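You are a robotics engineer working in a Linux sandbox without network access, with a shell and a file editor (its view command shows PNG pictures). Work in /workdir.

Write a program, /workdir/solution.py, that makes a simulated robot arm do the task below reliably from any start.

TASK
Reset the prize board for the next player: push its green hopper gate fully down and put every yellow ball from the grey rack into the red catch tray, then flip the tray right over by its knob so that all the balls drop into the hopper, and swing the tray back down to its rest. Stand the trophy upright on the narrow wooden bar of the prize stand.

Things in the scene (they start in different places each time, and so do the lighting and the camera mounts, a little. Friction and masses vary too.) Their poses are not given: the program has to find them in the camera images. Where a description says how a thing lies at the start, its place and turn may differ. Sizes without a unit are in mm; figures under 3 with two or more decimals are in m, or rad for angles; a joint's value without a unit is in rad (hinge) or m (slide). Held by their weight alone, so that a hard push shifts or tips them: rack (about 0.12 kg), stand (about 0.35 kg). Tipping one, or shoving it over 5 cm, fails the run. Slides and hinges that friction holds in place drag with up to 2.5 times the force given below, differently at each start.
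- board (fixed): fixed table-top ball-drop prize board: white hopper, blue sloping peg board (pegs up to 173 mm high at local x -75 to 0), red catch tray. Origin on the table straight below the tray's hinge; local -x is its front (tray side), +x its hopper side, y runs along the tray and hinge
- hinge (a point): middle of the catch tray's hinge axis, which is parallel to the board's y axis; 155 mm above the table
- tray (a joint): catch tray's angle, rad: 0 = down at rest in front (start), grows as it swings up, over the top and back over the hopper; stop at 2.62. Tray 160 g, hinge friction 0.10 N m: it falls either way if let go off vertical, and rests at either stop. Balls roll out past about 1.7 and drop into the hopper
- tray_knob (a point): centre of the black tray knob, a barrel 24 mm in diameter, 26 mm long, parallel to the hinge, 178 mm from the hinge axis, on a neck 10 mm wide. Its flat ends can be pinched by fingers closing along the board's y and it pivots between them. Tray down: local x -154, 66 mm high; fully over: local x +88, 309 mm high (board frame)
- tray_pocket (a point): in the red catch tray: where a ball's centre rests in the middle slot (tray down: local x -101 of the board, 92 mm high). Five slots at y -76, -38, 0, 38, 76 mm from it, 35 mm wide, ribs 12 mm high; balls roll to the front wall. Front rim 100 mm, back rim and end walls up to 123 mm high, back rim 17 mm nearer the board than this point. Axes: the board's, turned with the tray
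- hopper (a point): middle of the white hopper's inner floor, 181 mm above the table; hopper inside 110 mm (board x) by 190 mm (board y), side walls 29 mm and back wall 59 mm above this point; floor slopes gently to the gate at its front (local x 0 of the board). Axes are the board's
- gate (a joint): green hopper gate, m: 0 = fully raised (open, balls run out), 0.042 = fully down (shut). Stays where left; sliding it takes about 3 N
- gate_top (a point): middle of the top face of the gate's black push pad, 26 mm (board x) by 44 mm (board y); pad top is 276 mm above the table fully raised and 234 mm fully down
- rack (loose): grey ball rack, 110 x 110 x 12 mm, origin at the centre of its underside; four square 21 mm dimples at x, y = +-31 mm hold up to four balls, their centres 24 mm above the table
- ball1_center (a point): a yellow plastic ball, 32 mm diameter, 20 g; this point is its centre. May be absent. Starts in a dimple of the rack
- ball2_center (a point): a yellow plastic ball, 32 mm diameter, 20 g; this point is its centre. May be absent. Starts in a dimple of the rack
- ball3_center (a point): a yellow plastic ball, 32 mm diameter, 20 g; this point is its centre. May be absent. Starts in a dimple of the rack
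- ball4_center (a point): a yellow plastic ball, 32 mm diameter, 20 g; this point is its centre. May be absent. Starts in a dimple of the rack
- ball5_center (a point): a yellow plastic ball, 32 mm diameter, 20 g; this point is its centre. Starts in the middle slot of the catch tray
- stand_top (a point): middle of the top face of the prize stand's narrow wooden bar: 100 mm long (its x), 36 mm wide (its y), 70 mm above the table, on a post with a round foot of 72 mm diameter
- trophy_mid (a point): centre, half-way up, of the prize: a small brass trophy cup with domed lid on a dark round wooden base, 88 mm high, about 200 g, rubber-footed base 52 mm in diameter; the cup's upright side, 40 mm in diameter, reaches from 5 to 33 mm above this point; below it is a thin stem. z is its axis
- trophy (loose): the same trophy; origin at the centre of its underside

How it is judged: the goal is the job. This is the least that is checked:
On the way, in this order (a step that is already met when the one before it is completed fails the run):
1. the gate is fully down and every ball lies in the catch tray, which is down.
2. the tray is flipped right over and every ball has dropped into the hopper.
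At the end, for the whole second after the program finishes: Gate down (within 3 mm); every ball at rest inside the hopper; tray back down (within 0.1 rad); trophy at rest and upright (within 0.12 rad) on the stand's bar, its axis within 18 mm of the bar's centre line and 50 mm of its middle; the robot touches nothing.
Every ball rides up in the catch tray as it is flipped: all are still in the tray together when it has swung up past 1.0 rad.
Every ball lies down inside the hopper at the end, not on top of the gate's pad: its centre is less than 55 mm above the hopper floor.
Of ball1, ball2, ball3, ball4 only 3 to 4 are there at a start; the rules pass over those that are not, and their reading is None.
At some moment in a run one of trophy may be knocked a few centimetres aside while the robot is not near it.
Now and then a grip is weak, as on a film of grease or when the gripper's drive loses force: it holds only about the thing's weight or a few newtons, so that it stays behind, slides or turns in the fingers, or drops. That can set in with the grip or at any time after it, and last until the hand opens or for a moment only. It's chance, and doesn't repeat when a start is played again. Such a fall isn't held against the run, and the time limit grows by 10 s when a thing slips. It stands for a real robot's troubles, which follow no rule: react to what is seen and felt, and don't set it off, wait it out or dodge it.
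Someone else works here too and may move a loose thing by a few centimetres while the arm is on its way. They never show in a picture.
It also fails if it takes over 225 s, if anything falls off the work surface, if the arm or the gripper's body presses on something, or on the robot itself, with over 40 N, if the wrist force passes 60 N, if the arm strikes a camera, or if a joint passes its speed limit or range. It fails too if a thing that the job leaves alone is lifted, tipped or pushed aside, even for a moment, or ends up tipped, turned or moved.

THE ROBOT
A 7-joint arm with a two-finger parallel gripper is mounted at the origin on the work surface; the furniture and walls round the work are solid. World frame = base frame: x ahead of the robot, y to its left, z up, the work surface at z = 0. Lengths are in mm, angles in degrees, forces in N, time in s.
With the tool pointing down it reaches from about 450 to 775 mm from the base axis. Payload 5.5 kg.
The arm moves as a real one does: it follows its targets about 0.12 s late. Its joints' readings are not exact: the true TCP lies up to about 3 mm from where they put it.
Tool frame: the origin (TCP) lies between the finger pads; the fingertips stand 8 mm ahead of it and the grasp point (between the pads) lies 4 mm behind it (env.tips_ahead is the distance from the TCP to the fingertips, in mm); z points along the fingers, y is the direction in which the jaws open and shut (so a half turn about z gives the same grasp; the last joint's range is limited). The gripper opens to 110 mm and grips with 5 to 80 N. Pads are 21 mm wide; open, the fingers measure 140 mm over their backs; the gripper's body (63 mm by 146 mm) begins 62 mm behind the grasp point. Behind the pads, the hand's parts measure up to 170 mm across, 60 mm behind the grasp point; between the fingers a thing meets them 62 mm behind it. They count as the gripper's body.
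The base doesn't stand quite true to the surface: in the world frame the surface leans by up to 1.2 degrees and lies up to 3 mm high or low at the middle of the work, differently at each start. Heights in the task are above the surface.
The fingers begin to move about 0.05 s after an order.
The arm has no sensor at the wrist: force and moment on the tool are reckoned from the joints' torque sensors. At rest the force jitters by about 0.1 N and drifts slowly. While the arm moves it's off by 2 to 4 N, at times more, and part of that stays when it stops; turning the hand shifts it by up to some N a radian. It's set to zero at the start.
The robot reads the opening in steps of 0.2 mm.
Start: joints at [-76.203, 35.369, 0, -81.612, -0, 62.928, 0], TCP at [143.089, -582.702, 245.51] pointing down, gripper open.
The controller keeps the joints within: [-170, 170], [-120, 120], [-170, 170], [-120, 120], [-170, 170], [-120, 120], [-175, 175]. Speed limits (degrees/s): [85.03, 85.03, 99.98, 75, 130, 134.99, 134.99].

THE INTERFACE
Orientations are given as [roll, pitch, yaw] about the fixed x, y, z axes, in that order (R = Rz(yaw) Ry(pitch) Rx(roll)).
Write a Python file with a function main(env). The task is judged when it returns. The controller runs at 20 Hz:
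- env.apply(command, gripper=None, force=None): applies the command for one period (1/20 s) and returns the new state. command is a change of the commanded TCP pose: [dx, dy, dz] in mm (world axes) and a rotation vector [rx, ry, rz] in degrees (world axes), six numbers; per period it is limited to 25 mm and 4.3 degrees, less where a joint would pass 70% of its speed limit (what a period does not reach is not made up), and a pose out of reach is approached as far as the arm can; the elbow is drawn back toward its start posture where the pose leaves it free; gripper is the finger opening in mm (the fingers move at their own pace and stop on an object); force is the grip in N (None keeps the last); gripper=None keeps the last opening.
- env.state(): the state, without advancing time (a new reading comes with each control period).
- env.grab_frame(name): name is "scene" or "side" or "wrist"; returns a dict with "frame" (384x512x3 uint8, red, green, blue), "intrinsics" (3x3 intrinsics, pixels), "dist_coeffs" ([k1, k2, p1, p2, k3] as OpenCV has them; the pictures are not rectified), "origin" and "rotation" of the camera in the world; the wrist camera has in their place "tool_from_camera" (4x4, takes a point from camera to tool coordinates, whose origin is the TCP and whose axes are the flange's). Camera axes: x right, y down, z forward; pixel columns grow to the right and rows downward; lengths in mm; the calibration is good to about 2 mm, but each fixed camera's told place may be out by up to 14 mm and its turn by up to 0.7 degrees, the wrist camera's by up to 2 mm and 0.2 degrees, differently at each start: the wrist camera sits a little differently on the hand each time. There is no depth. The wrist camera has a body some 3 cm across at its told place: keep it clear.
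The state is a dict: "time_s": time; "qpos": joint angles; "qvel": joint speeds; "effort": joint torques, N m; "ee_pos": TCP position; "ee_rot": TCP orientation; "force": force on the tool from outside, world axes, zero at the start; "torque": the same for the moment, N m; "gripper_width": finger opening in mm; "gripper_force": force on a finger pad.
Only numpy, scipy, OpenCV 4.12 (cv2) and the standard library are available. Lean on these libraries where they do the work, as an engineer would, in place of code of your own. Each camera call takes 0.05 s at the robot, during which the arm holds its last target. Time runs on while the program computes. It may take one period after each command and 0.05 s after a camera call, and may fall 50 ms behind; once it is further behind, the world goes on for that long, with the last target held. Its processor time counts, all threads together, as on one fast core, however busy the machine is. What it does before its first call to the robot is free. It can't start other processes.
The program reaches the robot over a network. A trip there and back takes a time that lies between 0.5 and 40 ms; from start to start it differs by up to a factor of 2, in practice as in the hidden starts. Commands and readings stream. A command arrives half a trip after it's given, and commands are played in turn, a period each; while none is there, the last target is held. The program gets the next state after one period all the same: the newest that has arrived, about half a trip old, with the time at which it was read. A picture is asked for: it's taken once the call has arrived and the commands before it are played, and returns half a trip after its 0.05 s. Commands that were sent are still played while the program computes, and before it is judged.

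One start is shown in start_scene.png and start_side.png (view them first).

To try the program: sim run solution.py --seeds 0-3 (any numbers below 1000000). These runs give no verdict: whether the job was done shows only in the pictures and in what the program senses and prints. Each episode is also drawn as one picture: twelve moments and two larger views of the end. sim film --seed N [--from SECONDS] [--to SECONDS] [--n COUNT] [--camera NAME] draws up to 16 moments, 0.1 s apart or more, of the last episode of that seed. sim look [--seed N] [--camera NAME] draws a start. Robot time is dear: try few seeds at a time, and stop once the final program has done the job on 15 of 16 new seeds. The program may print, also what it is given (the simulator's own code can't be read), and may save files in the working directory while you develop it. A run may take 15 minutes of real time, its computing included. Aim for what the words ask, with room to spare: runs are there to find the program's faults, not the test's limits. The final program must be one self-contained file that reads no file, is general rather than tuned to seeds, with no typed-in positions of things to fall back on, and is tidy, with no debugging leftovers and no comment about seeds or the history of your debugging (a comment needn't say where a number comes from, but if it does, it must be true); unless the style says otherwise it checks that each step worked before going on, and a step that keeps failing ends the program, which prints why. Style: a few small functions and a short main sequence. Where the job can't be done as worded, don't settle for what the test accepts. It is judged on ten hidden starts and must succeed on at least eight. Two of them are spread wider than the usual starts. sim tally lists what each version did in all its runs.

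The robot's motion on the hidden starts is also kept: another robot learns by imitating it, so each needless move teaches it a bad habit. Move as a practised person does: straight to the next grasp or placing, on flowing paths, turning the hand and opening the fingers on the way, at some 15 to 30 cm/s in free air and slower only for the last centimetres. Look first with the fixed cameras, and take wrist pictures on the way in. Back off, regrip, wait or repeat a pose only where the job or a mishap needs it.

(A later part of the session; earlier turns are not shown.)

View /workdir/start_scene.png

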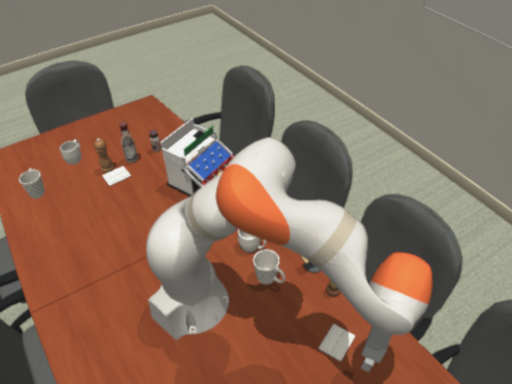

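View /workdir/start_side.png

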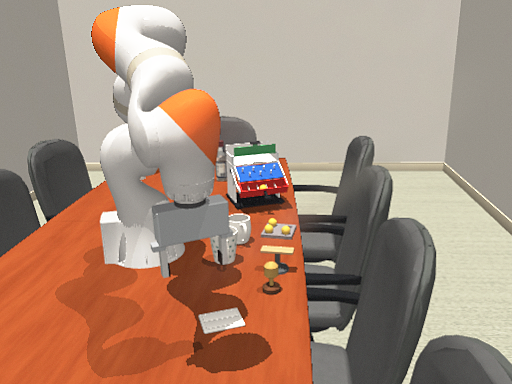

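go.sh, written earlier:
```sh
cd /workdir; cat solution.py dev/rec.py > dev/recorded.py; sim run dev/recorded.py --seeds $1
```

```bash
cd /workdir && cat -n solution.py | sed -n 1,480p
```

```bash
cd /workdir && cat -n solution.py | sed -n 480,930p
```

```bash
cd /workdir/dev && cat ed.py go.sh ver.py rec.py; cd ..; sim tally | tail -30
```

```text
     1	"""Reset the prize board and stand the trophy on its bar. Units: mm, s, N, rad.
     2	
     3	The side camera gives the way to the board. The wrist camera measures everything else in passing,
     4	and again just before each grasp, as loose things may have moved. Stops are found by touch.
     5	"""
     6	from collections import namedtuple
     7	from itertools import combinations
     8	
     9	import cv2
    10	import numpy as np
    11	from scipy.optimize import least_squares
    12	from scipy.spatial.transform import Rotation
    13	
    14	# Robot
    15	DT = 0.05
    16	FREE, CARRY, NEAR, CREEP = 270.0, 190.0, 120.0, 7.0     # speeds: free air, trophy, last centimetres, feeling
    17	ACCEL, BRAKE = 1000.0, 600.0
    18	TURN_RATE, TURN_ACCEL = 0.9, 2.5
    19	SHOULDER = np.array([0.0, 0.0, 360.0])
    20	WRIST_TO_TCP, MIN_FOLD = 275.5, 417.0       # MIN_FOLD: shoulder to wrist, elbow just inside its range
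    21	PICTURE_AGE = 0.054                         # age of a picture when the camera call returns
    22	HAND_ROW = 0.8                              # the hand's body fills a wrist picture below this share of its height
    23	TIPS, GRASP = 8.0, 4.0                      # fingertips ahead of the TCP, grasp point behind it
    24	UP = np.array([0.0, 0.0, 1.0])
    25	TRIES = 4
    26	
    27	# Prize board, in its own frame
    28	PEGS = np.array([[-65.4, y, 148.5] for y in (-46, 0, 46)] + [[-42.4, y, 165.0] for y in (-69, -23, 23, 69)])
    29	HINGE, KNOB = np.array([0.0, 0.0, 155.0]), np.array([-154.0, 0.0, 66.0])
    30	PAD_UP, PAD_DOWN = np.array([-9.0, 0.0, 276.0]), np.array([-9.0, 0.0, 234.0])
    31	SLOTS = np.array([[-101.0, y, 92.0] for y in (0, 38, -38, 76, -76)])
    32	TRAY = np.array([[x, y, z] for x, z in ((-126, 99), (-112, 70), (-72, 94), (-84, 123)) for y in (-100, 100)])
    33	TRAY_OVER, KNOB_WIDTH = 2.62, 26.0
    34	
    35	# Loose things
    36	BALL_R, BALL_ON_RACK, DIMPLE_PITCH = 16.0, 24.0, 62.0
    37	BAR_TOP, BAR_MID, BAR_OUTLINE = 70.0, 64.0, (102, 38)
    38	CUP_WIDTH, CUP_GRIP = 39.0, 63.0 - GRASP    # CUP_GRIP: TCP above the trophy's underside when holding it
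    39	FALLEN_TILT, FALLEN_CUP = np.radians(95), 21.0      # lying on its side: tilt, and height of the cup's middle
    40	
    41	
    42	def rings(*profile):
    43	    """Points on level circles, each given as (height, radius)."""
    44	    angles = np.arange(32) * np.pi / 16
    45	    return np.array([[r * np.cos(a), r * np.sin(a), z] for z, r in profile for a in angles])
    46	
    47	
    48	BRASS = rings((19, 5), (49, 20), (77, 20), (83, 15), (88, 3))   # the trophy's stem, cup and lid
    49	TROPHY_SPACE = rings((0, 30), (90, 26))                         # the whole trophy, with a margin
    50	
    51	Fit = namedtuple("Fit", "pos yaw error")
    52	
    53	
    54	class Failure(Exception):
    55	    """A step that could not be done."""
    56	
    57	
    58	def length(v):
    59	    return np.linalg.norm(v, axis=-1)
    60	
    61	
    62	def limited(v, most):
    63	    return v * min(1.0, most / max(length(v), 1e-9))
    64	
    65	
    66	def turn(axis, angle):
    67	    return Rotation.from_euler(axis, angle)
    68	
    69	
    70	# ---------------------------------------------------------------- pictures
    71	
    72	class View:
    73	    """A picture with its camera's pose, and the colour masks of the things in the scene."""
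    74	
    75	    def __init__(self, shot, origin, rot, tcp=None):
    76	        self.rgb = shot["frame"].astype(np.float32)
    77	        self.lens = shot["intrinsics"], shot["dist_coeffs"]
    78	        self.origin, self.rot, self.tcp = origin, rot.as_matrix(), tcp
    79	        smooth = cv2.GaussianBlur(shot["frame"], (3, 3), 0)
    80	        hue, sat, val = cv2.split(cv2.cvtColor(smooth, cv2.COLOR_RGB2HSV))
    81	        r, g, b = cv2.split(smooth.astype(np.float32))
    82	        warm = (hue >= 13) & (hue <= 34) & (val > 40)
    83	        pale = b > g * (0.585 + 0.1 * np.clip((hue - 22.0) / 7, 0, 1))     # overexposure pales brass too
    84	        self.yellow = warm & ~pale & (hue >= 16)
    85	        self.wood = warm & pale & (sat > 28)
    86	        self.blue = (b > 1.3 * g) & (b > 1.9 * r) & (val > 45)
    87	        self.red = ((hue <= 3) | (hue >= 172)) & (sat > 130) & (val > 45)
    88	        self.table = (hue >= 5) & (hue <= 12) & (sat > 110)
    89	        self.white = (sat < 30) & (val > 110)
    90	        self.black = (val < 95) & (r < 2 * b + 5)
    91	
    92	    def project(self, points):
    93	        local = (np.atleast_2d(points) - self.origin) @ self.rot
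    94	        return cv2.projectPoints(local, np.zeros(3), np.zeros(3), *self.lens)[0][:, 0]
    95	
    96	    def flat(self, pixels):
    97	        """Undistorted image coordinates at unit depth."""
    98	        return cv2.undistortPoints(np.asarray(pixels, float).reshape(-1, 1, 2), *self.lens)[:, 0]
    99	
   100	    def flat_of(self, points):
   101	        local = (points - self.origin) @ self.rot
   102	        return local[:, :2] / local[:, 2:]
   103	
   104	    def rays(self, pixels):
   105	        rays = np.insert(self.flat(pixels), 2, 1.0, axis=1) @ self.rot.T
   106	        return rays / length(rays)[:, None]
   107	
   108	    def at_height(self, pixels, z):
   109	        rays = self.rays(pixels)
   110	        return self.origin + rays * (z - self.origin[2]) / rays[:, 2:]
   111	
   112	    def share(self, mask, points):
   113	        """Share of the points that fall on the mask."""
   114	        pixels = self.project(points).astype(np.float32)[None]
   115	        return cv2.remap(mask.astype(np.uint8), pixels, None, cv2.INTER_NEAREST).mean()
   116	
   117	    def hull(self, points):
   118	        """Mask of the points' silhouette."""
   119	        corners = cv2.convexHull(self.project(points).round().astype(np.int32))
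   120	        return cv2.fillConvexPoly(np.zeros(self.red.shape, np.uint8), corners, 1) > 0
   121	
   122	    def tabletop(self):
   123	        """Mask of the table with all that stands on it, without the floor and chairs beyond its edge."""
   124	        mask = cv2.erode(self.table.astype(np.uint8), np.ones((5, 5)))
   125	        return mask.any() and cv2.fillConvexPoly(mask, cv2.convexHull(cv2.findNonZero(mask)), 1) > 0
   126	
   127	    def shows(self, point):
   128	        """Whether a point lies well inside the part of a wrist picture that the hand leaves free."""
   129	        (column, row), fingertips = self.project([point, self.tcp - TIPS * UP])
   130	        return 35 < column < self.red.shape[1] - 35 and 35 < row < fingertips[1] - 30
   131	
   132	    def outlines(self, mask, min_area):
   133	        """Outlines of the mask's blobs, each point moved onto the colour edge."""
   134	        mask = cv2.morphologyEx(mask.astype(np.uint8), cv2.MORPH_OPEN, np.ones((3, 3)))
   135	        steps = np.arange(-3, 3.1, 0.5)
   136	        for contour in cv2.findContours(mask, cv2.RETR_EXTERNAL, cv2.CHAIN_APPROX_NONE)[0]:
   137	            if not min_area < cv2.contourArea(contour) < 20000:
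   138	                continue
   139	            points = contour[:, 0].astype(float)
   140	            along = np.roll(points, -3, axis=0) - np.roll(points, 3, axis=0)
   141	            normal = along[:, ::-1] * [-1, 1] / (length(along)[:, None] + 1e-6)
   142	            grid = (points[:, None] + normal[:, None] * steps[:, None]).astype(np.float32)
   143	            colour = cv2.remap(self.rgb, grid, None, cv2.INTER_LINEAR, borderMode=cv2.BORDER_REPLICATE)
   144	            colour -= colour[:, -2:-1].copy()
   145	            inner = colour[:, 2]
   146	            inside = np.clip(np.einsum("nsc,nc->ns", colour, inner) / (length(inner)[:, None] ** 2 + 1), 0, 1)
   147	            yield points + normal * (steps[2] + 0.1 + 0.5 * inside[:, 2:].sum(axis=1))[:, None]
   148	
   149	
   150	def blobs(mask, least, most):
   151	    """Centroids of the mask's blobs within a range of areas, largest first."""
   152	    _, _, stats, centres = cv2.connectedComponentsWithStats(mask.astype(np.uint8), connectivity=4)
   153	    areas = stats[:, cv2.CC_STAT_AREA]
   154	    return centres[[i for i in np.argsort(-areas) if i and least <= areas[i] <= most]]
   155	
   156	
   157	def find_balls(view):
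   158	    """Ball centres, from cones of rays that graze the yellow blobs; balls may touch or be partly hidden."""
   159	    focal, balls = view.lens[0][0, 0], []
   160	
   161	    def grazing(rays, axes):
   162	        """Which rays lie within a pixel of each cone (given as axis / cosine of its half angle)."""
   163	        off_axis = np.arccos(np.clip(rays @ axes.T / length(axes), -1, 1))
   164	        return focal * np.abs(off_axis - np.arccos(np.minimum(1 / length(axes), 1))) < 1
   165	
   166	    for outline in view.outlines(view.yellow, 120):
   167	        rays = view.rays(outline)
   168	        while len(rays) > 42:
   169	            triples = (np.arange(0, len(rays), 4)[:, None] + [0, 14, 28]) % len(rays)
   170	            near = grazing(rays, np.linalg.pinv(rays[triples]).sum(axis=2))
   171	            near = near[:, near.sum(axis=0).argmax()]
   172	            for _ in range(3):
   173	                axis = np.linalg.lstsq(rays[near], np.ones(near.sum()), rcond=None)[0]
   174	                near = grazing(rays, axis)
   175	            half = np.arccos(min(1 / length(axis), 1))
   176	            if near.sum() < max(np.pi * focal * half, 42):
   177	                break
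   178	            balls.append(view.origin + axis / length(axis) * BALL_R / np.sin(half))
   179	            rays = rays[~near]
   180	    return balls
   181	
   182	
   183	def rack_foot(view, balls):
   184	    """The table under the rack, from the spacing of its balls, which gives depth better than their size."""
   185	    feet = []
   186	    for a, b in combinations(balls, 2):
   187	        flat_a, flat_b = view.at_height(view.project([a, b]), (a[2] + b[2]) / 2)
   188	        for pitch in (DIMPLE_PITCH, DIMPLE_PITCH * np.sqrt(2)):
   189	            middle = view.origin + ((flat_a + flat_b) / 2 - view.origin) * pitch / length(flat_a - flat_b)
   190	            if abs(middle[2] - flat_a[2]) < 7 and view.origin[2] - middle[2] < 300:
   191	                feet.append(middle - BALL_ON_RACK * UP)
   192	    return np.median(feet, axis=0) if feet else None
   193	
   194	
   195	def fit_outline(view, outline, model, ground, yaw=None):
   196	    """Place a convex model (its yaw too, if a guess is given) so that its silhouette fills an outline."""
   197	    angles = np.arange(36) * np.pi / 18
   198	    directions = np.array([np.cos(angles), np.sin(angles)])
   199	    extent = (view.flat(outline) @ directions).max(axis=0)
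   200	    centre = view.at_height(outline.mean(axis=0), ground + model[:, 2].mean())[0]
   201	    scale = length(centre - view.origin)
   202	
   203	    def residual(p):
   204	        points = p[:3] + (model if yaw is None else turn("z", p[3]).apply(model))
   205	        return scale * ((view.flat_of(points) @ directions).max(axis=0) - extent)
   206	
   207	    guess = [*centre[:2], ground] + ([] if yaw is None else [yaw])
   208	    result = least_squares(residual, guess, method="lm", xtol=1e-4, ftol=1e-3, max_nfev=40)
   209	    return Fit(result.x[:3], 0.0 if yaw is None else result.x[3], np.sqrt(np.mean(result.fun ** 2)))
   210	
   211	
   212	def find_trophy(view, ground):
   213	    """The trophy standing upright, on the table or above it; None if not seen."""
   214	    fits = [fit_outline(view, outline, BRASS, ground) for outline in view.outlines(view.yellow, 400)]
   215	    fits = [fit for fit in fits if fit.error < 1.3 and fit.pos[2] > ground - 18]
   216	    return min(fits, key=lambda fit: fit.error, default=None)
   217	
   218	
   219	def find_fallen_trophy(view, ground):
   220	    """The lying trophy: the table under its cup, and the heading from base to cup; None if not seen."""
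   221	    model = turn("y", FALLEN_TILT).apply(BRASS - (CUP_GRIP + GRASP) * UP) + FALLEN_CUP * UP
   222	    fits = [fit_outline(view, outline, model, ground, yaw)
   223	            for outline in view.outlines(view.yellow, 400) for yaw in np.arange(4) * np.pi / 2]
   224	    fits = [fit for fit in fits if fit.error < 2.0 and abs(fit.pos[2] - ground) < 25]
   225	    return min(fits, key=lambda fit: fit.error, default=None)
   226	
   227	
   228	def find_bar(view, ground):
   229	    """The stand, from a whole view of its bar; None if not seen."""
   230	    above_hand = np.array(view.wood.shape[::-1]) * [0.99, HAND_ROW]
   231	    for outline in view.outlines(view.wood, 500):
   232	        points = view.at_height(outline, ground + BAR_MID)[:, :2].astype(np.float32)
   233	        corners = cv2.boxPoints(cv2.minAreaRect(points))
   234	        short, long = sorted(np.diff(corners[:3], axis=0), key=length)
   235	        foot = np.append(corners.mean(axis=0), ground)
   236	        if (92 < length(long) < 114 and 32 < length(short) < 52
   237	                and cv2.contourArea(points) > 0.75 * length(long) * length(short)
   238	                and np.all((outline > 3) & (outline < above_hand))
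   239	                and view.share(view.table, foot + rings((0, 60))) > 0.25):
   240	            return Fit(foot, np.arctan2(long[1], long[0]), 0.0)
   241	    return None
   242	
   243	
   244	def track_bar(view, stand, trophy):
   245	    """The stand near its last place, from what the hand and the trophy leave in sight of its bar."""
   246	    labels = (view.wood.astype(np.float32) - view.table) * (view.tabletop() & ~view.hull(trophy + TROPHY_SPACE))
   247	    corner = stand.pos + [-120, -120, BAR_MID] - view.origin
   248	    plan_to_camera = view.rot.T @ np.column_stack([[1, 0, 0], [0, 1, 0], corner])
   249	    maps = cv2.initUndistortRectifyMap(*view.lens, np.linalg.inv(plan_to_camera), np.eye(3), (241, 241), cv2.CV_32F)
   250	    plan = cv2.remap(labels, *maps, cv2.INTER_LINEAR)       # seen from straight above, 1 mm per cell
   251	    shifts = np.dstack(np.meshgrid(*[np.arange(-65, 66)] * 2)).reshape(-1, 2)
   252	    fits = []
   253	    for twist in np.arange(-20, 21, 4):
   254	        box = cv2.boxPoints(((55, 55), BAR_OUTLINE, np.degrees(stand.yaw) + twist))
   255	        shape = cv2.fillConvexPoly(np.zeros((111, 111), np.float32), box.round().astype(np.int32), 1.0)
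   256	        cost = 2 * (length(shifts) + abs(twist)) - cv2.matchTemplate(plan, shape, cv2.TM_CCORR).ravel()
   257	        fits.append(Fit(stand.pos + [*shifts[cost.argmin()], 0], stand.yaw + np.radians(twist), cost.min()))
   258	    fit = min(fits, key=lambda fit: fit.error)
   259	    return fit if fit.error < -150 else None
   260	
   261	
   262	def swung(points, angle):
   263	    """Points of the tray, in the board's frame, when it has swung up by an angle."""
   264	    return HINGE + turn("y", angle).apply(points - HINGE)
   265	
   266	
   267	def tray_angle(view, board):
   268	    """The angle at which the tray and its knob best explain a picture; None if none does."""
   269	    red = view.red | view.yellow
   270	    ring = np.array([[8 * np.cos(a), y, 8 * np.sin(a)] for a in np.arange(8) * np.pi / 4 for y in (-9, 0, 9)])
   271	
   272	    def match(angle):
   273	        shape = view.hull(board.world(swung(TRAY, angle)))
   274	        overlap = np.count_nonzero(shape & red) / max(np.count_nonzero(shape | view.red), 1)
   275	        return overlap * (1 + view.share(view.black, board.world(swung(KNOB + ring, angle)))) / 2
   276	
   277	    angle = max(np.linspace(0, TRAY_OVER, 34), key=match)
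   278	    angle = max(np.clip(angle + np.linspace(-0.06, 0.06, 9), 0, TRAY_OVER), key=match)
   279	    return angle if match(angle) > 0.5 else None
   280	
   281	
   282	class Board:
   283	    """The board's pose, fitted to its pegs and knob in all wrist pictures so far."""
   284	
   285	    def __init__(self):
   286	        self.pos = self.rot = None
   287	        self.sightings = []
   288	
   289	    def world(self, local):
   290	        return self.pos + self.rot.apply(local)
   291	
   292	    def local(self, world):
   293	        return self.rot.inv().apply(world - self.pos)
   294	
   295	    def hand(self):
   296	        """Fingers down, closing along the hinge, the camera on the board's front side."""
   297	        return self.rot * turn("x", np.pi)
   298	
   299	    def guess(self, view, pegs):
   300	        points = view.at_height(pegs, PEGS[:, 2].mean())
   301	        middle = points.mean(axis=0)
   302	        spread, axes = np.linalg.svd(points[:, :2] - middle[:2])[1:]
   303	        back = axes[1] * np.sign(np.median((points - middle)[:, :2] @ axes[1]))
   304	        if 105 < spread[0] < 140:
   305	            self.rot = turn("z", np.arctan2(back[1], back[0]))
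   306	            self.pos = middle - self.rot.apply(PEGS.mean(axis=0))
   307	
   308	    def update(self, view):
   309	        pegs = blobs(~view.blue, 8, 400)
   310	        if self.pos is None and len(pegs) == len(PEGS):
   311	            self.guess(view, pegs)
   312	        if self.pos is None:
   313	            return
   314	        knobs = blobs(cv2.morphologyEx(view.black.astype(np.uint8), cv2.MORPH_OPEN, self.neck(view)), 80, 3000)
   315	        for model, seen, gate in ((PEGS, pegs, 8), (KNOB[None], knobs, 12)):
   316	            for point, pixel in zip(model, view.project(self.world(model))):
   317	                if len(seen) and length(seen - pixel).min() < gate:
   318	                    self.sightings.append((point, view.origin, view.rays(seen[length(seen - pixel).argmin()])[0]))
   319	        self.refit()
   320	
   321	    def neck(self, view):
   322	        """A disc wide enough to wipe the knob's neck from a mask."""
   323	        size = int(15 * view.lens[0][0, 0] / length(self.world(KNOB) - view.origin)) | 1
   324	        return cv2.getStructuringElement(cv2.MORPH_ELLIPSE, (size, size))
   325	
   326	    def refit(self):
   327	        points, origins, rays = map(np.array, zip(*self.sightings))
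   328	
   329	        def residual(p):
   330	            placed = p[:3] + Rotation.from_euler("xyz", p[3:]).apply(points)
   331	            return np.append(np.cross(placed - origins, rays), p[3:5] / 0.02)
   332	
   333	        p = least_squares(residual, [*self.pos, *self.rot.as_euler("xyz")], loss="soft_l1", x_scale="jac",
   334	                          ftol=1e-3, max_nfev=10).x
   335	        self.pos, self.rot = p[:3], Rotation.from_euler("xyz", p[3:])
   336	
   337	
   338	class Scene:
   339	    """What is known of the things on the table."""
   340	
   341	    def __init__(self):
   342	        self.board = Board()
   343	        self.stand = self.trophy = None
   344	        self.feet = {}                          # points on the table, under the rack and the trophy
   345	        self.balls = []                         # balls outside the tray
   346	        self.filled = [True] + [False] * 4      # the tray's slots
   347	        self.to_tip = 4                         # balls not yet in the hopper; raised if more are seen
   348	
   349	    def ground(self, point):
   350	        """Height of the table near a point, from a nearly level plane through the known feet."""
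   351	        feet = np.array([foot for foot in (self.board.pos, *self.feet.values()) if foot is not None])
   352	        if not len(feet):
   353	            return 0.0
   354	        offsets = feet[:, :2] - point[:2]
   355	        weights = 1 / (0.5 + 0.02 * length(offsets))
   356	        rows = np.vstack([np.insert(offsets, 2, 1.0, axis=1) * weights[:, None], np.diag([50, 50, 0])])
   357	        return np.linalg.lstsq(rows, np.append(feet[:, 2] * weights, np.zeros(3)), rcond=None)[0][2]
   358	
   359	    def note_prize(self, view):
   360	        """Update the stand and the trophy; return the trophy's position if it is in the picture."""
   361	        trophy = find_trophy(view, self.ground(view.origin))
   362	        if trophy:
   363	            self.trophy = trophy.pos
   364	            if trophy.pos[2] < self.ground(trophy.pos) + 18:
   365	                self.feet["trophy"] = trophy.pos
   366	        self.stand = find_bar(view, self.ground(view.origin)) or self.stand
   367	        return trophy and trophy.pos
   368	
   369	    def note_balls(self, view):
   370	        """Update the balls outside the tray; return those in the picture."""
   371	        clear = np.zeros(view.red.shape, bool)
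   372	        clear[:int(HAND_ROW * len(clear)) - 15] = True
   373	        if self.board.pos is not None:
   374	            clear &= ~view.hull(self.board.world(TRAY))
   375	        seen = [ball for ball in find_balls(view) if 0 < ball[2] - self.ground(ball) < 58 and view.share(clear, ball)]
   376	        foot = rack_foot(view, seen)
   377	        if foot is not None:
   378	            self.feet["rack"] = (foot + self.feet.get("rack", foot)) / 2
   379	        seen = [view.at_height(view.project(ball), self.ground(ball) + BALL_ON_RACK)[0] for ball in seen]
   380	        self.balls = seen + [old for old in self.balls
   381	                             if not view.shows(old) and all(length(old - new) > 40 for new in seen)]
   382	        if view.origin[2] < 320:                # only close pictures are trusted for the count
   383	            self.to_tip = max(self.to_tip, min(len(seen) + sum(self.filled), len(SLOTS)))
   384	        return seen
   385	
   386	    def note_tray(self, view):
   387	        patch = np.array([[x, y, 0] for x in (-8, -4, 0) for y in (-6, 0, 6)])
   388	        self.filled = [view.share(view.yellow, self.board.world(slot + patch)) > 0.4 for slot in SLOTS]
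   389	
   390	
   391	# ---------------------------------------------------------------- motion
   392	
   393	def within_reach(pos, rot):
   394	    """Lean the hand outward where the elbow could not fold far enough for an upright one."""
   395	    lack = MIN_FOLD - length(pos - rot.apply(UP) * WRIST_TO_TCP - SHOULDER)
   396	    if lack <= 0:
   397	        return rot
   398	    axis = np.cross(UP, pos)
   399	    return Rotation.from_rotvec(axis / length(axis) * lack / WRIST_TO_TCP) * rot
   400	
   401	
   402	class Arm:
   403	    """Smooth Cartesian motion. A move that ends within `blend` of its goal flows into the next."""
   404	
   405	    def __init__(self, env):
   406	        self.env, self.state = env, env.state()
   407	        self.pos, self.rot = self.measured(self.state)
   408	        self.aim = self.sent = self.rot
   409	        self.vel, self.spin = np.zeros(3), 0.0
   410	        self.opening, self.squeeze = None, 20.0
   411	        self.free_force = self.force            # reading just before the last grip
   412	
   413	    @staticmethod
   414	    def measured(state):
   415	        return np.array(state["ee_pos"]), Rotation.from_euler("xyz", state["ee_rot"], degrees=True)
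   416	
   417	    @property
   418	    def force(self):
   419	        return np.array(self.state["force"])
   420	
   421	    @property
   422	    def width(self):
   423	        return self.state["gripper_width"]
   424	
   425	    def lag(self):
   426	        return length(self.measured(self.state)[0] - self.pos)
   427	
   428	    def step(self, pos):
   429	        """One period: go to `pos` and turn on toward the aimed orientation."""
   430	        gap = (self.aim * self.rot.inv()).as_rotvec()
   431	        self.spin = min(self.spin + TURN_ACCEL * DT, TURN_RATE, np.sqrt(TURN_ACCEL * length(gap)))
   432	        self.rot = Rotation.from_rotvec(limited(gap, self.spin * DT)) * self.rot
   433	        rot = within_reach(pos, self.rot)
   434	        command = np.append(pos - self.pos, (rot * self.sent.inv()).as_rotvec(degrees=True))
   435	        self.state = self.env.apply(command, gripper=self.opening, force=self.squeeze)
   436	        self.vel, self.pos, self.sent = (pos - self.pos) / DT, pos, rot
   437	
   438	    def move(self, goal, speed=FREE, blend=0.0, end_speed=0.0, until=None):
   439	        """Head for a goal; True if `until` ended the move."""
   440	        while length(goal - self.pos) > max(blend, 0.05):
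   441	            gap = goal - self.pos
   442	            pace = min(speed, np.sqrt(end_speed ** 2 + 2 * BRAKE * length(gap)) - BRAKE * DT / 2 * (not end_speed))
   443	            wanted = limited(gap / DT, max(pace, CREEP))
   444	            self.step(self.pos + DT * (self.vel + limited(wanted - self.vel, ACCEL * DT)))
   445	            if until and until():
   446	                return True
   447	        return False
   448	
   449	    def hold(self, seconds, until=lambda: False):
   450	        for _ in range(round(seconds / DT)):
   451	            if until():
   452	                return
   453	            self.step(self.pos)
   454	
   455	    def pushed_back(self, direction, threshold):
   456	        """A test for resistance to motion in a direction, beyond the force felt now."""
   457	        zero = self.force
   458	        return lambda: (zero - self.force) @ direction > threshold
   459	
   460	    def recoil(self, direction, extra):
   461	        """Take back at once what the target has run ahead of the blocked hand, and a little more."""
   462	        lead = (self.pos - self.measured(self.state)[0]) @ direction
   463	        self.step(self.pos - (lead + extra) * direction)
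   464	        self.vel = np.zeros(3)
   465	
   466	    def lower(self, goal):
   467	        """Go down the last centimetres and let the arm catch up; stop short if something is in the way."""
   468	        blocked = self.pushed_back(-UP, 12)
   469	        for _ in range(2):
   470	            if not self.move(goal, NEAR, until=blocked):
   471	                self.hold(0.5, lambda: self.lag() < 1.0 or blocked())
   472	            if blocked():
   473	                self.recoil(-UP, 2.0)
   474	                return
   475	            if self.lag() < 3.0:
   476	                return
   477	            self.pos, self.sent = self.measured(self.state)     # the controller held some motion back
   478	
   479	    def align(self):
   480	        """Wait until the hand has all but finished turning."""
```

```text
   480	        """Wait until the hand has all but finished turning."""
   481	        self.hold(4.0, lambda: (self.aim * self.rot.inv()).magnitude() < 0.1)
   482	
   483	    def feel(self, expected, direction, speed, creep, beyond=10.0):
   484	        """Go on until pushed back, creeping round the expected contact; True on contact."""
   485	        hard = self.pushed_back(direction, 13)
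   486	        touched = self.move(expected - 9 * direction, speed, blend=0.5, end_speed=2.4 * creep, until=hard)
   487	        light = self.pushed_back(direction, 7)
   488	        for short, pace in ((6, 2.4 * creep), (3, 1.6 * creep), (-beyond, creep)):
   489	            touched = touched or self.move(expected - short * direction, pace, blend=pace * DT, end_speed=pace,
   490	                                           until=lambda: light() or hard())
   491	        if touched:
   492	            self.recoil(direction, 0.4)
   493	        return touched
   494	
   495	    def holds(self, size):
   496	        return abs(self.width - size) < 4
   497	
   498	    def grip(self, squeeze):
   499	        """Close the fingers until they stop."""
   500	        self.opening, self.squeeze, self.free_force = 0.0, squeeze, self.force
   501	        widths = []
   502	
   503	        def stopped():
   504	            widths.append(self.width)
   505	            return len(widths) > 4 and abs(widths[-1] - widths[-2]) < 0.3
   506	
   507	        self.hold(2.0, stopped)
   508	
   509	    def release(self, opening):
   510	        enough = min(opening - 1, self.width + 4)
   511	        self.opening = opening
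   512	        self.hold(1.0, lambda: self.width > enough)
   513	
   514	    def look(self, camera="wrist"):
   515	        before = self.env.state()
   516	        shot = self.env.grab_frame(camera)
   517	        self.state = self.env.state()
   518	        if camera != "wrist":
   519	            return View(shot, shot["origin"], Rotation.from_euler("xyz", shot["rotation"], degrees=True))
   520	        (pos0, rot0), (pos1, rot1) = self.measured(before), self.measured(self.state)
   521	        back = PICTURE_AGE / max(self.state["time_s"] - before["time_s"], PICTURE_AGE)
   522	        pos = pos1 + back * (pos0 - pos1)
   523	        rot = Rotation.from_rotvec(back * (rot0 * rot1.inv()).as_rotvec()) * rot1
   524	        mount = np.array(shot["tool_from_camera"])
   525	        return View(shot, pos + rot.apply(mount[:3, 3]), rot * Rotation.from_matrix(mount[:3, :3]), pos)
   526	
   527	
   528	def arc(start, end, spacing):
   529	    """Evenly spaced waypoints that swing round the robot's base; the last is `end`."""
   530	    polar = [[np.arctan2(p[1], p[0]), length(p[:2]), p[2]] for p in (start, end)]
   531	    count = max(1, round(length(end - start) / spacing))
   532	    return [np.array([r * np.cos(a), r * np.sin(a), z]) for a, r, z in np.linspace(*polar, count + 1)[1:]]
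   533	
   534	
   535	# ---------------------------------------------------------------- the job
   536	
   537	def rough_board(view):
   538	    """Middle of the blue peg board, or None."""
   539	    blue = blobs(view.blue, 100, np.inf)
   540	    return view.at_height(blue[0], PEGS[:, 2].mean())[0] if len(blue) else None
   541	
   542	
   543	def survey(arm, scene):
   544	    """Swing over the table to the board, noting everything that passes under the wrist camera."""
   545	    rough = rough_board(arm.look("side"))
   546	    if rough is None:
   547	        rough = rough_board(arm.look("scene"))
   548	    if rough is None:
   549	        raise Failure("the fixed cameras do not show the board")
   550	    for _ in range(12):
   551	        waypoint = arc(arm.pos, np.append(rough[:2], PAD_UP[2] + 55), 220)[0]
   552	        arm.move(waypoint, blend=min(60, 0.6 * length(waypoint - arm.pos)))
   553	        view = arm.look()
   554	        scene.note_prize(view)
   555	        scene.board.update(view)
   556	        scene.note_balls(view)
   557	        if scene.board.pos is not None:
   558	            return
   559	        nearer = rough_board(view)
   560	        rough = rough if nearer is None else nearer
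   561	    raise Failure("the board's pegs were not found")
   562	
   563	
   564	def shut_gate(arm, board):
   565	    """Push the gate's pad down with closed fingers until its stop is felt."""
   566	    arm.opening, arm.aim = 0.0, board.hand()
   567	    for _ in range(TRIES):
   568	        arm.move(board.world(PAD_UP + UP * (TIPS + 35)), blend=15)
   569	        board.update(arm.look())
   570	        arm.aim, top, shut = board.hand(), board.world(PAD_UP + UP * TIPS), board.world(PAD_DOWN + UP * TIPS)
   571	        firm = arm.pushed_back(-UP, 14)
   572	        arm.move(top + 8 * UP, NEAR, blend=5, end_speed=60)
   573	        arm.move(top - 15 * UP, 60, blend=3, end_speed=60, until=lambda: arm.state["gripper_force"] > 0.5)
   574	        # A pad met sooner than expected means that its stop is higher too.
   575	        expected = shut + UP * max(0, arm.state["ee_pos"][2] + 1.5 - top[2])
   576	        down = arm.feel(expected, -UP, 70, CREEP) and firm() and arm.pos[2] < expected[2] + 6
   577	        if down:
   578	            board.pos[2] += arm.pos[2] - shut[2]        # touch gives the board's height better than sight
   579	        arm.move(shut + 45 * UP, blend=25)
   580	        if down:
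   581	            return
   582	    raise Failure("the gate does not go fully down")
   583	
   584	
   585	def clear_hand(view, blocked, target, hand, opening):
   586	    """The least turn of the hand for which the open fingers come down on nothing."""
   587	    fingers = np.array([[x, side * (opening / 2 + y), 0]
   588	                        for x in (-12, 0, 12) for y in (0, 9, 18) for side in (-1, 1)])
   589	    blocked = blocked & view.tabletop()
   590	    hands = [turn("z", np.radians(angle)) * hand for angle in (0, 25, -25, 50, 75, 100, 125)]
   591	    return min(hands, key=lambda rot: max(view.share(blocked, target + rot.apply(fingers)), 0.08))
   592	
   593	
   594	def close_in(arm, target, locate):
   595	    """Come down over a thing, looking on the way. Returns its place and picture, or (None, None)."""
   596	    arm.move(target + 85 * UP, blend=55)
   597	    for looks in range(2 * TRIES):
   598	        view = arm.look()
   599	        seen = locate(view, target)
   600	        if seen is not None:
   601	            if looks and length((seen - target)[:2]) < 6 and length((seen - arm.pos)[:2]) < 15:
   602	                return seen, view
   603	            target = seen
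   604	        elif looks:
   605	            break
   606	        arm.move(target + 50 * UP, blend=4 if looks else 14, end_speed=0 if looks else NEAR)
   607	    return None, None
   608	
   609	
   610	def grasp(arm, target, hand, size, squeeze):
   611	    """Lower the open fingers round a thing and close them; False, with the fingers open, on a miss."""
   612	    opening, arm.aim = arm.opening, hand
   613	    arm.align()
   614	    arm.lower(target)
   615	    for _ in range(2):
   616	        arm.grip(squeeze)
   617	        found = arm.holds(size)
   618	        if found and arm.state["gripper_force"] > squeeze / 2:
   619	            return True
   620	        arm.release(opening)
   621	        if not found:
   622	            break
   623	    return False
   624	
   625	
   626	def under_tray(board, ball):
   627	    """Whether the hand's body would meet the board on its way down to a ball."""
   628	    x, y, _ = board.local(ball)
   629	    return x > -162 and abs(y) < 185
   630	
   631	
   632	def pick_ball(arm, scene):
   633	    """Lift the ball nearest the tray; False if no ball is in the fingers then."""
   634	    board = scene.board
   635	    scene.balls.sort(key=lambda ball: board.local(ball)[0])
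   636	    arm.opening, arm.aim = 50.0, board.hand()
   637	
   638	    def locate(view, last):
   639	        return min(scene.note_balls(view), key=lambda ball: length(ball - last), default=None)
   640	
   641	    ball, view = close_in(arm, scene.balls.pop(), locate)
   642	    if ball is None:
   643	        return False
   644	    if under_tray(board, ball):
   645	        raise Failure("a ball has rolled under the board's tray, out of the hand's reach")
   646	    scene.balls = [other for other in scene.balls if other is not ball]
   647	    on_rack = view.share(view.table, ball + rings((-12, 20))) < 0.3
   648	    ball = view.at_height(view.project(ball), scene.ground(ball) + (BALL_ON_RACK if on_rack else BALL_R))[0]
   649	    hand = clear_hand(view, view.yellow if on_rack else ~view.table, ball, board.hand(), arm.opening)
   650	    held = grasp(arm, ball + 3.5 * UP, hand, 2 * BALL_R, 15)
   651	    arm.move(ball + 90 * UP, blend=35)
   652	    arm.aim = board.hand()
   653	    return held and arm.holds(2 * BALL_R)
   654	
   655	
   656	def drop_ball(arm, scene):
   657	    """Let the ball go just above a free slot, the fingertips clear of the other balls and the end walls."""
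   658	    board, (x, y, _) = scene.board, SLOTS[scene.filled.index(False)]
   659	    above = board.world([x - 2.5, y, 165])
   660	    if arm.move(above, blend=20, until=lambda: not arm.holds(2 * BALL_R)):
   661	        return False
   662	    arm.align()
   663	    arm.lower(board.world([x - 2.5, y, TIPS + (123 if abs(y) > 50 else 112)]))
   664	    arm.release(42.0)
   665	    arm.move(above, blend=12)
   666	    scene.note_tray(arm.look())
   667	    return True
   668	
   669	
   670	def look_over_tray(arm, scene):
   671	    """Rise until the tray and the table in front of it are in view, and count the balls again."""
   672	    arm.opening, arm.aim = 100.0, scene.board.hand()
   673	    arm.move(np.append(arm.pos[:2], max(arm.pos[2], 170)), blend=30)
   674	    arm.move(scene.board.world([-160, 0, 270]))
   675	    view = arm.look()
   676	    scene.note_tray(view)
   677	    scene.note_balls(view)
   678	
   679	
   680	def search_balls(arm, scene):
   681	    """Find strayed balls in the fixed cameras' pictures, and confirm them from above."""
   682	    for camera in ("side", "scene"):
   683	        view = arm.look(camera)
   684	        known = view.hull(scene.board.world(TRAY * [1, 1.1, 1]))
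   685	        for pixel in blobs(view.yellow & ~known, 20, 250):
   686	            spot = view.at_height(pixel, BALL_R)[0]
   687	            cup = scene.trophy is not None and length(view.project(scene.trophy + 65 * UP) - pixel) < 12
   688	            if 330 < length(spot[:2]) < 760 and not cup:
   689	                for waypoint in arc(arm.pos, spot * [1, 1, 0] + 320 * UP + 60 * arm.rot.apply([1, 0, 0]), 220):
   690	                    arm.move(waypoint, blend=40)
   691	                if scene.note_balls(arm.look()):
   692	                    return
   693	
   694	
   695	def load_tray(arm, scene):
   696	    """Put every ball that lies about into the tray."""
   697	    for _ in range(len(SLOTS) + 2 * TRIES):
   698	        if not scene.balls and sum(scene.filled) < scene.to_tip:
   699	            search_balls(arm, scene)
   700	            if not scene.balls:
   701	                look_over_tray(arm, scene)
   702	        if not scene.balls or all(scene.filled):
   703	            if sum(scene.filled) < scene.to_tip:
   704	                raise Failure("a ball is nowhere to be seen on the table")
   705	            return
   706	        before = sum(scene.filled)
   707	        if not (pick_ball(arm, scene) and drop_ball(arm, scene) and sum(scene.filled) > before):
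   708	            print("A ball did not reach the tray; looking for it.")
   709	            look_over_tray(arm, scene)
   710	    raise Failure("the balls cannot all be put into the tray")
   711	
   712	
   713	def pinch_knob(arm, board, angle):
   714	    """Pinch the knob by its flat ends, from above; False on a miss."""
   715	    arm.opening, arm.aim = 50.0, board.hand()
   716	    knob = board.world(swung(KNOB, angle))
   717	    arm.move(knob + 70 * UP, blend=15)
   718	    arm.move(knob + 30 * UP, blend=5, end_speed=NEAR)
   719	    return grasp(arm, knob - GRASP * UP, board.hand(), KNOB_WIDTH, 14)
   720	
   721	
   722	def swing(arm, board, start, end):
   723	    """Lead the knob round the hinge, yielding to sideways and radial forces, until the stop is felt."""
   724	    def on_arc(angle):
   725	        return board.world(swung(KNOB, angle)) - GRASP * UP
   726	
   727	    sign, angle, rate = (1 if end > 0 else -1), start, 0.0
   728	    give, sideways = arm.pos - on_arc(start), board.rot.apply([0, 1, 0])
   729	    near_end = end - 0.07 * sign
   730	    while sign * (near_end - angle) > 1e-3:
   731	        left = abs(near_end - angle)
   732	        rate = min(rate + 2.5 * DT, 1.2, np.sqrt(0.3 ** 2 + 3 * left), left / DT)
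   733	        angle += sign * rate * DT
   734	        radial = board.rot.apply(swung(KNOB, angle) - HINGE) / length(KNOB - HINGE)
   735	        for axis in (sideways, radial):
   736	            push = (arm.force - arm.free_force) @ axis
   737	            give = give + 0.012 * axis * (push - np.clip(push, -4, 4))
   738	        arm.step(on_arc(angle) + give)
   739	        if not arm.holds(KNOB_WIDTH):
   740	            return False
   741	    tangent = on_arc(end + 0.01 * sign) - on_arc(end - 0.01 * sign)
   742	    felt = arm.feel(on_arc(end) + give, tangent / length(tangent), 50, 3 * CREEP, beyond=20)
   743	    return felt and arm.holds(KNOB_WIDTH)
   744	
   745	
   746	def find_tray(arm, board):
   747	    """Let go of the knob, rise clear and see where the tray has come to rest."""
   748	    arm.release(100.0)
   749	    x, _, z = board.local(arm.pos)
   750	    for lookout in ([x - 15, 0, z + 70], [x - 15, 0, 400], [10, 0, 400], [10, 0, 440]):
   751	        arm.move(board.world(lookout))
   752	        angle = tray_angle(arm.look(), board)
   753	        if angle is not None:
   754	            return angle if angle > 0.1 else 0.0
   755	    raise Failure("the tray cannot be made out after its knob slipped")
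   756	
   757	
   758	def flip_tray(arm, scene):
   759	    """Flip the tray over and bring it back; stops early if it falls back down before it has tipped."""
   760	    board, angle, tipped = scene.board, 0.0, False
   761	    for _ in range(TRIES):
   762	        if pinch_knob(arm, board, angle):
   763	            if not tipped and swing(arm, board, angle, TRAY_OVER):
   764	                tipped, angle = True, TRAY_OVER
   765	                arm.hold(0.2)
   766	            if tipped and swing(arm, board, angle, 0.0):
   767	                arm.release(100.0)
   768	                arm.move(board.world(KNOB + 130 * UP), blend=30)
   769	                return True
   770	        print("The tray's knob slipped.")
   771	        angle = find_tray(arm, board)
   772	        if angle == 0:
   773	            look_over_tray(arm, scene)
   774	            return tipped
   775	    raise Failure("the tray's knob cannot be held")
   776	
   777	
   778	def return_balls(arm, scene):
   779	    """Load and flip the tray until no ball is left in it or beside it."""
   780	    for _ in range(TRIES):
   781	        load_tray(arm, scene)
   782	        if flip_tray(arm, scene):
   783	            view = arm.look()
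   784	            scene.note_tray(view)
   785	            scene.to_tip = len(scene.note_balls(view)) + sum(scene.filled)
   786	            if not scene.to_tip:
   787	                return
   788	    raise Failure("the balls do not all drop into the hopper")
   789	
   790	
   791	def search_prize(arm, scene):
   792	    """Look from higher up, here and then along the table. Returns the trophy if it lies on its side."""
   793	    arm.opening, here = 62.0, np.append(arm.pos[:2], 260)
   794	    for turn_by in (0, 0.3, -0.3, -0.6):
   795	        for waypoint in arc(arm.pos, turn("z", turn_by).apply(here), 220):
   796	            arm.move(waypoint)
   797	        view = arm.look()
   798	        upright = scene.note_prize(view) is not None
   799	        fallen = None if upright else find_fallen_trophy(view, scene.ground(view.origin))
   800	        if scene.stand and (upright or fallen):
   801	            return fallen
   802	    raise Failure("the trophy or its stand is not to be seen on the table")
   803	
   804	
   805	def raise_fallen_trophy(arm, scene, fallen):
   806	    """Lift the lying trophy by its cup so lightly that it swings upright, and set it on the table."""
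   807	    arm.move(fallen.pos + 150 * UP)
   808	    for _ in range(2 * TRIES):      # it may still be rolling
   809	        last, fallen = fallen, find_fallen_trophy(arm.look(), scene.ground(fallen.pos))
   810	        if not fallen:
   811	            return
   812	        if length((fallen.pos - last.pos)[:2]) < 5:
   813	            break
   814	        arm.move(fallen.pos + 150 * UP)
   815	        arm.hold(0.3)
   816	    foot = np.append(fallen.pos[:2], scene.ground(fallen.pos))
   817	    across = (fallen.yaw - scene.board.rot.as_euler("xyz")[2] + 1.0) % np.pi - 1.0
   818	    if grasp(arm, foot + FALLEN_CUP * UP, turn("z", across) * scene.board.hand(), CUP_WIDTH, 6):
   819	        arm.move(foot + (CUP_GRIP + 25) * UP, NEAR / 2)
   820	        arm.hold(0.4)
   821	        arm.feel(foot + (CUP_GRIP + 5) * UP, -UP, NEAR / 2, 2 * CREEP)
   822	        arm.release(62.0)
   823	        arm.hold(0.4)
   824	    arm.move(foot + 130 * UP, blend=20)
   825	    arm.aim = scene.board.hand()
   826	
   827	
   828	def pick_trophy(arm, scene):
   829	    """Grip the trophy's cup from above and lift it; False if it is not in the fingers then."""
   830	    arm.opening, arm.aim = 62.0, scene.board.hand()
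   831	    for waypoint in arc(arm.pos, scene.trophy + 170 * UP, 220)[:-1]:
   832	        arm.move(waypoint, blend=60)
   833	
   834	    def locate(view, _):
   835	        foot = scene.note_prize(view)
   836	        return None if foot is None else foot + CUP_GRIP * UP
   837	
   838	    cup, view = close_in(arm, scene.trophy + CUP_GRIP * UP, locate)
   839	    if cup is None:
   840	        return False
   841	    blocked = view.white | (view.wood & ~view.hull(scene.trophy + TROPHY_SPACE))
   842	    held = grasp(arm, cup, clear_hand(view, blocked, cup, arm.aim, arm.opening), CUP_WIDTH, 17)
   843	    arm.move(cup + 45 * UP, CARRY, blend=20)
   844	    return held and arm.holds(CUP_WIDTH)
   845	
   846	
   847	def set_trophy_down(arm, scene):
   848	    """Carry the trophy over the bar, lower it until it touches, let go and rise; False if lost on the way."""
   849	    stand = scene.stand._replace(pos=np.append(scene.stand.pos[:2], scene.ground(scene.stand.pos)))
   850	    hover, shift = (BAR_TOP + CUP_GRIP + 35) * UP, np.zeros(3)
   851	
   852	    def lost():
   853	        return not arm.holds(CUP_WIDTH)
   854	
   855	    if arm.move(stand.pos + hover + limited((arm.pos - stand.pos) * [1, 1, 0], 125), CARRY, 20, CARRY, lost):
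   856	        return False
   857	    for _ in range(2 * TRIES):
   858	        if arm.move(stand.pos + shift + hover, CARRY, blend=8, until=lost):
   859	            return False
   860	        view = arm.look()
   861	        held = find_trophy(view, view.tcp[2] - CUP_GRIP)
   862	        hang = max(CUP_GRIP, view.tcp[2] - held.pos[2] - 2) if held else CUP_GRIP
   863	        last, stand = stand, track_bar(view, stand, view.tcp - hang * UP) or stand
   864	        if stand is last:       # hidden by the trophy: look past it
   865	            shift = shift + 30 * arm.rot.apply([1, 0, 0])
   866	        elif length((stand.pos - last.pos - shift)[:2]) < 10:
   867	            break
   868	        else:
   869	            shift = np.zeros(3)
   870	    else:
   871	        raise Failure("the stand's bar cannot be made out under the trophy")
   872	    scene.stand, rest = stand, stand.pos + (BAR_TOP + hang) * UP
   873	    arm.move(rest + 24 * UP, NEAR, blend=4, end_speed=NEAR)
   874	    arm.feel(rest, -UP, NEAR, CREEP)
   875	    arm.release(62.0)
   876	    arm.move(rest + 65 * UP)
   877	    return True
   878	
   879	
   880	def trophy_on_bar(arm, scene):
   881	    """Whether the trophy is seen upright and well centred on the bar."""
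   882	    view = arm.look()
   883	    trophy = find_trophy(view, scene.stand.pos[2] + BAR_TOP)
   884	    if not trophy:
   885	        return False
   886	    stand = track_bar(view, scene.stand, trophy.pos) or scene.stand
   887	    along, across, height = turn("z", -stand.yaw).apply(trophy.pos - stand.pos)
   888	    return abs(along) < 30 and abs(across) < 12 and abs(height - BAR_TOP) < 12
   889	
   890	
   891	def place_trophy(arm, scene):
   892	    """Stand the trophy on the bar, fetching it again if it slips or falls over."""
   893	    fallen = search_prize(arm, scene) if scene.trophy is None or scene.stand is None else None
   894	    for _ in range(2 * TRIES):
   895	        if fallen:
   896	            raise_fallen_trophy(arm, scene, fallen)
   897	        elif pick_trophy(arm, scene) and set_trophy_down(arm, scene) and trophy_on_bar(arm, scene):
   898	            return
   899	        print("The trophy is not on the bar yet; looking for it.")
   900	        fallen = search_prize(arm, scene)
   901	    raise Failure("the trophy cannot be stood on the bar")
   902	
   903	
   904	def main(env):
   905	    arm, scene = Arm(env), Scene()
   906	    try:
   907	        survey(arm, scene)
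   908	        shut_gate(arm, scene.board)
   909	        return_balls(arm, scene)
   910	        place_trophy(arm, scene)
   911	        print("Done.")
   912	    except Failure as failure:
   913	        print("Stopped:", failure)
```

```text
s=open('/workdir/solution.py').read()
def sub(a,b,new):
    global s
    i=s.index(a);j=s.index(b,i) if b else len(s);s=s[:i]+new+s[j:]
def rep(a,b):
    global s
    assert s.count(a)==1,(s.count(a),a)
    s=s.replace(a,b)
def save():open('/workdir/solution.py','w').write(s)
cd /workdir; cat solution.py dev/rec.py > dev/recorded.py; sim run dev/recorded.py --seeds $1
from off import *
import os
ims=[]
for n in sorted(glob.glob('../data/r_*'),key=os.path.getmtime)[-int(sys.argv[1]):]:
    fr,log=pickle.load(open(n,'rb'));sc=Scene()
    for f in fr:
        if f['tag'] in('survey','shut_gate') and f['name']=='wrist':v=view(f);sc.board.update(v);sc.note_prize(v)
    v=view(fr[-3]);t=find_trophy(v,70)
    if t:
        s=track_bar(v,sc.stand._replace(pos=np.append(sc.stand.pos[:2],t.pos[2]-70)),t.pos);print(n[10:-4],'trophy off bar centre',turn('z',-s.yaw).apply(t.pos-s.pos)[:2],'z',t.pos[2].round(),'n0',max(len(Scene().note_balls(view(f))) for f in fr[1:9]))
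    ims+=[cv2.resize(fr[-2]['frame'][130:330,170:340,::-1],(326,384)),lab(fr[-1],n[10:-4])[:,90:416]]
sheet(ims,6)

_main=main
def main(env):
    import pickle,sys,traceback,time
    np.set_printoptions(precision=2,suppress=True,linewidth=160)
    log=[];fr=[]
    class W:
        tips_ahead=env.tips_ahead
        def state(s):return env.state()
        def apply(s,c,gripper=None,force=None):
            gripper,force=inject(env,gripper,force,made);st=env.apply(c,gripper=gripper,force=force)
            f=sys._getframe(1);names=[]
            while f and f.f_code.co_name!='main':names.append(f.f_code.co_name);f=f.f_back
            log.append((np.array(c),gripper,force,st,'/'.join(names[:0:-1])));return st
        def grab_frame(s,n):
            a=env.state();f=env.grab_frame(n);fr.append(dict(f,name=n,before=a,after=env.state(),tag=sys._getframe(2).f_code.co_name));return f
    made={}
    for cls in (Arm,Scene):
        def hook(cls=cls,init=cls.__init__):
            def f(self,*a):init(self,*a);made[cls.__name__]=self
            cls.__init__=f
        hook()
    def dump():
        k=int(abs(fr[0]['origin'][0]*1000));pickle.dump((fr,log),open('/workdir/data/r_%d.pkl'%k,'wb'));return k
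    try:_main(W())
    except Exception:traceback.print_exc(file=sys.stdout)
    finally:
        print('rec',dump(),'ended at',log[-1][3]['time_s'],'max|F|',max((round(float(length(l[3]['force']))),l[4]) for l in log),'max q7',max(abs(l[3]['qpos'][6]) for l in log).round(),'min q4',min(l[3]['qpos'][3] for l in log).round())
    arm,sc=made['Arm'],made['Scene']
    if POST and sc.board.pos is not None:
        arm.hold(1);arm.look();arm.look('side');arm.opening=110;arm.aim=sc.board.hand();arm.move(np.append(arm.pos[:2],300),blend=60)
        for w in arc(arm.pos,sc.board.world([110,0,370]),220):arm.move(w,400,blend=30)
        v=arm.look();dump()
POST=True
def inject(env,g,f,made):return g,f
versions 1-3: 14 runs
version 4, dev/recorded.py: 1 runs, on seeds 0; peak wrist force 44 N, highest fall 45 mm, largest shift of a thing to be left alone 1 mm
version 5, dev/recorded.py: 4 runs, on seeds 1-4; peak wrist force 63 N, highest fall 52 mm, largest shift of a thing to be left alone 2 mm
version 6, dev/recorded.py: 4 runs, on seeds 1-2,4-5; peak wrist force 32 N, highest fall 52 mm, largest shift of a thing to be left alone 3 mm
version 7, dev/recorded.py: 1 runs, on seeds 6; peak wrist force 28 N, highest fall 195 mm, largest shift of a thing to be left alone 2 mm
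version 8, dev/recorded.py: 6 runs, on seeds 7-12; peak wrist force 39 N, highest fall 73 mm, largest shift of a thing to be left alone 4 mm
version 9, dev/recorded.py: 6 runs, on seeds 13-18; peak wrist force 30 N, highest fall 159 mm, largest shift of a thing to be left alone 5 mm
version 10, dev/recorded.py: 1 runs, on seeds 4; peak wrist force 28 N, highest fall 5 mm, largest shift of a thing to be left alone 0 mm
version 11, dev/recorded.py: 1 runs, on seeds 4; peak wrist force 17 N, highest fall 14 mm, largest shift of a thing to be left alone 0 mm
version 12, dev/recorded.py: 1 runs, on seeds 4; peak wrist force 4 N, highest fall 0 mm, largest shift of a thing to be left alone 0 mm
version 13, dev/recorded.py: 1 runs, on seeds 4; peak wrist force 13 N, highest fall 56 mm, largest shift of a thing to be left alone 0 mm
version 14, dev/recorded.py: 1 runs, on seeds 6; peak wrist force 28 N, highest fall 66 mm, largest shift of a thing to be left alone 5 mm
version 15, dev/recorded.py: 6 runs, on seeds 100-105; peak wrist force 33 N, highest fall 205 mm, largest shift of a thing to be left alone 10 mm
The program as it stands hasn't run.
```

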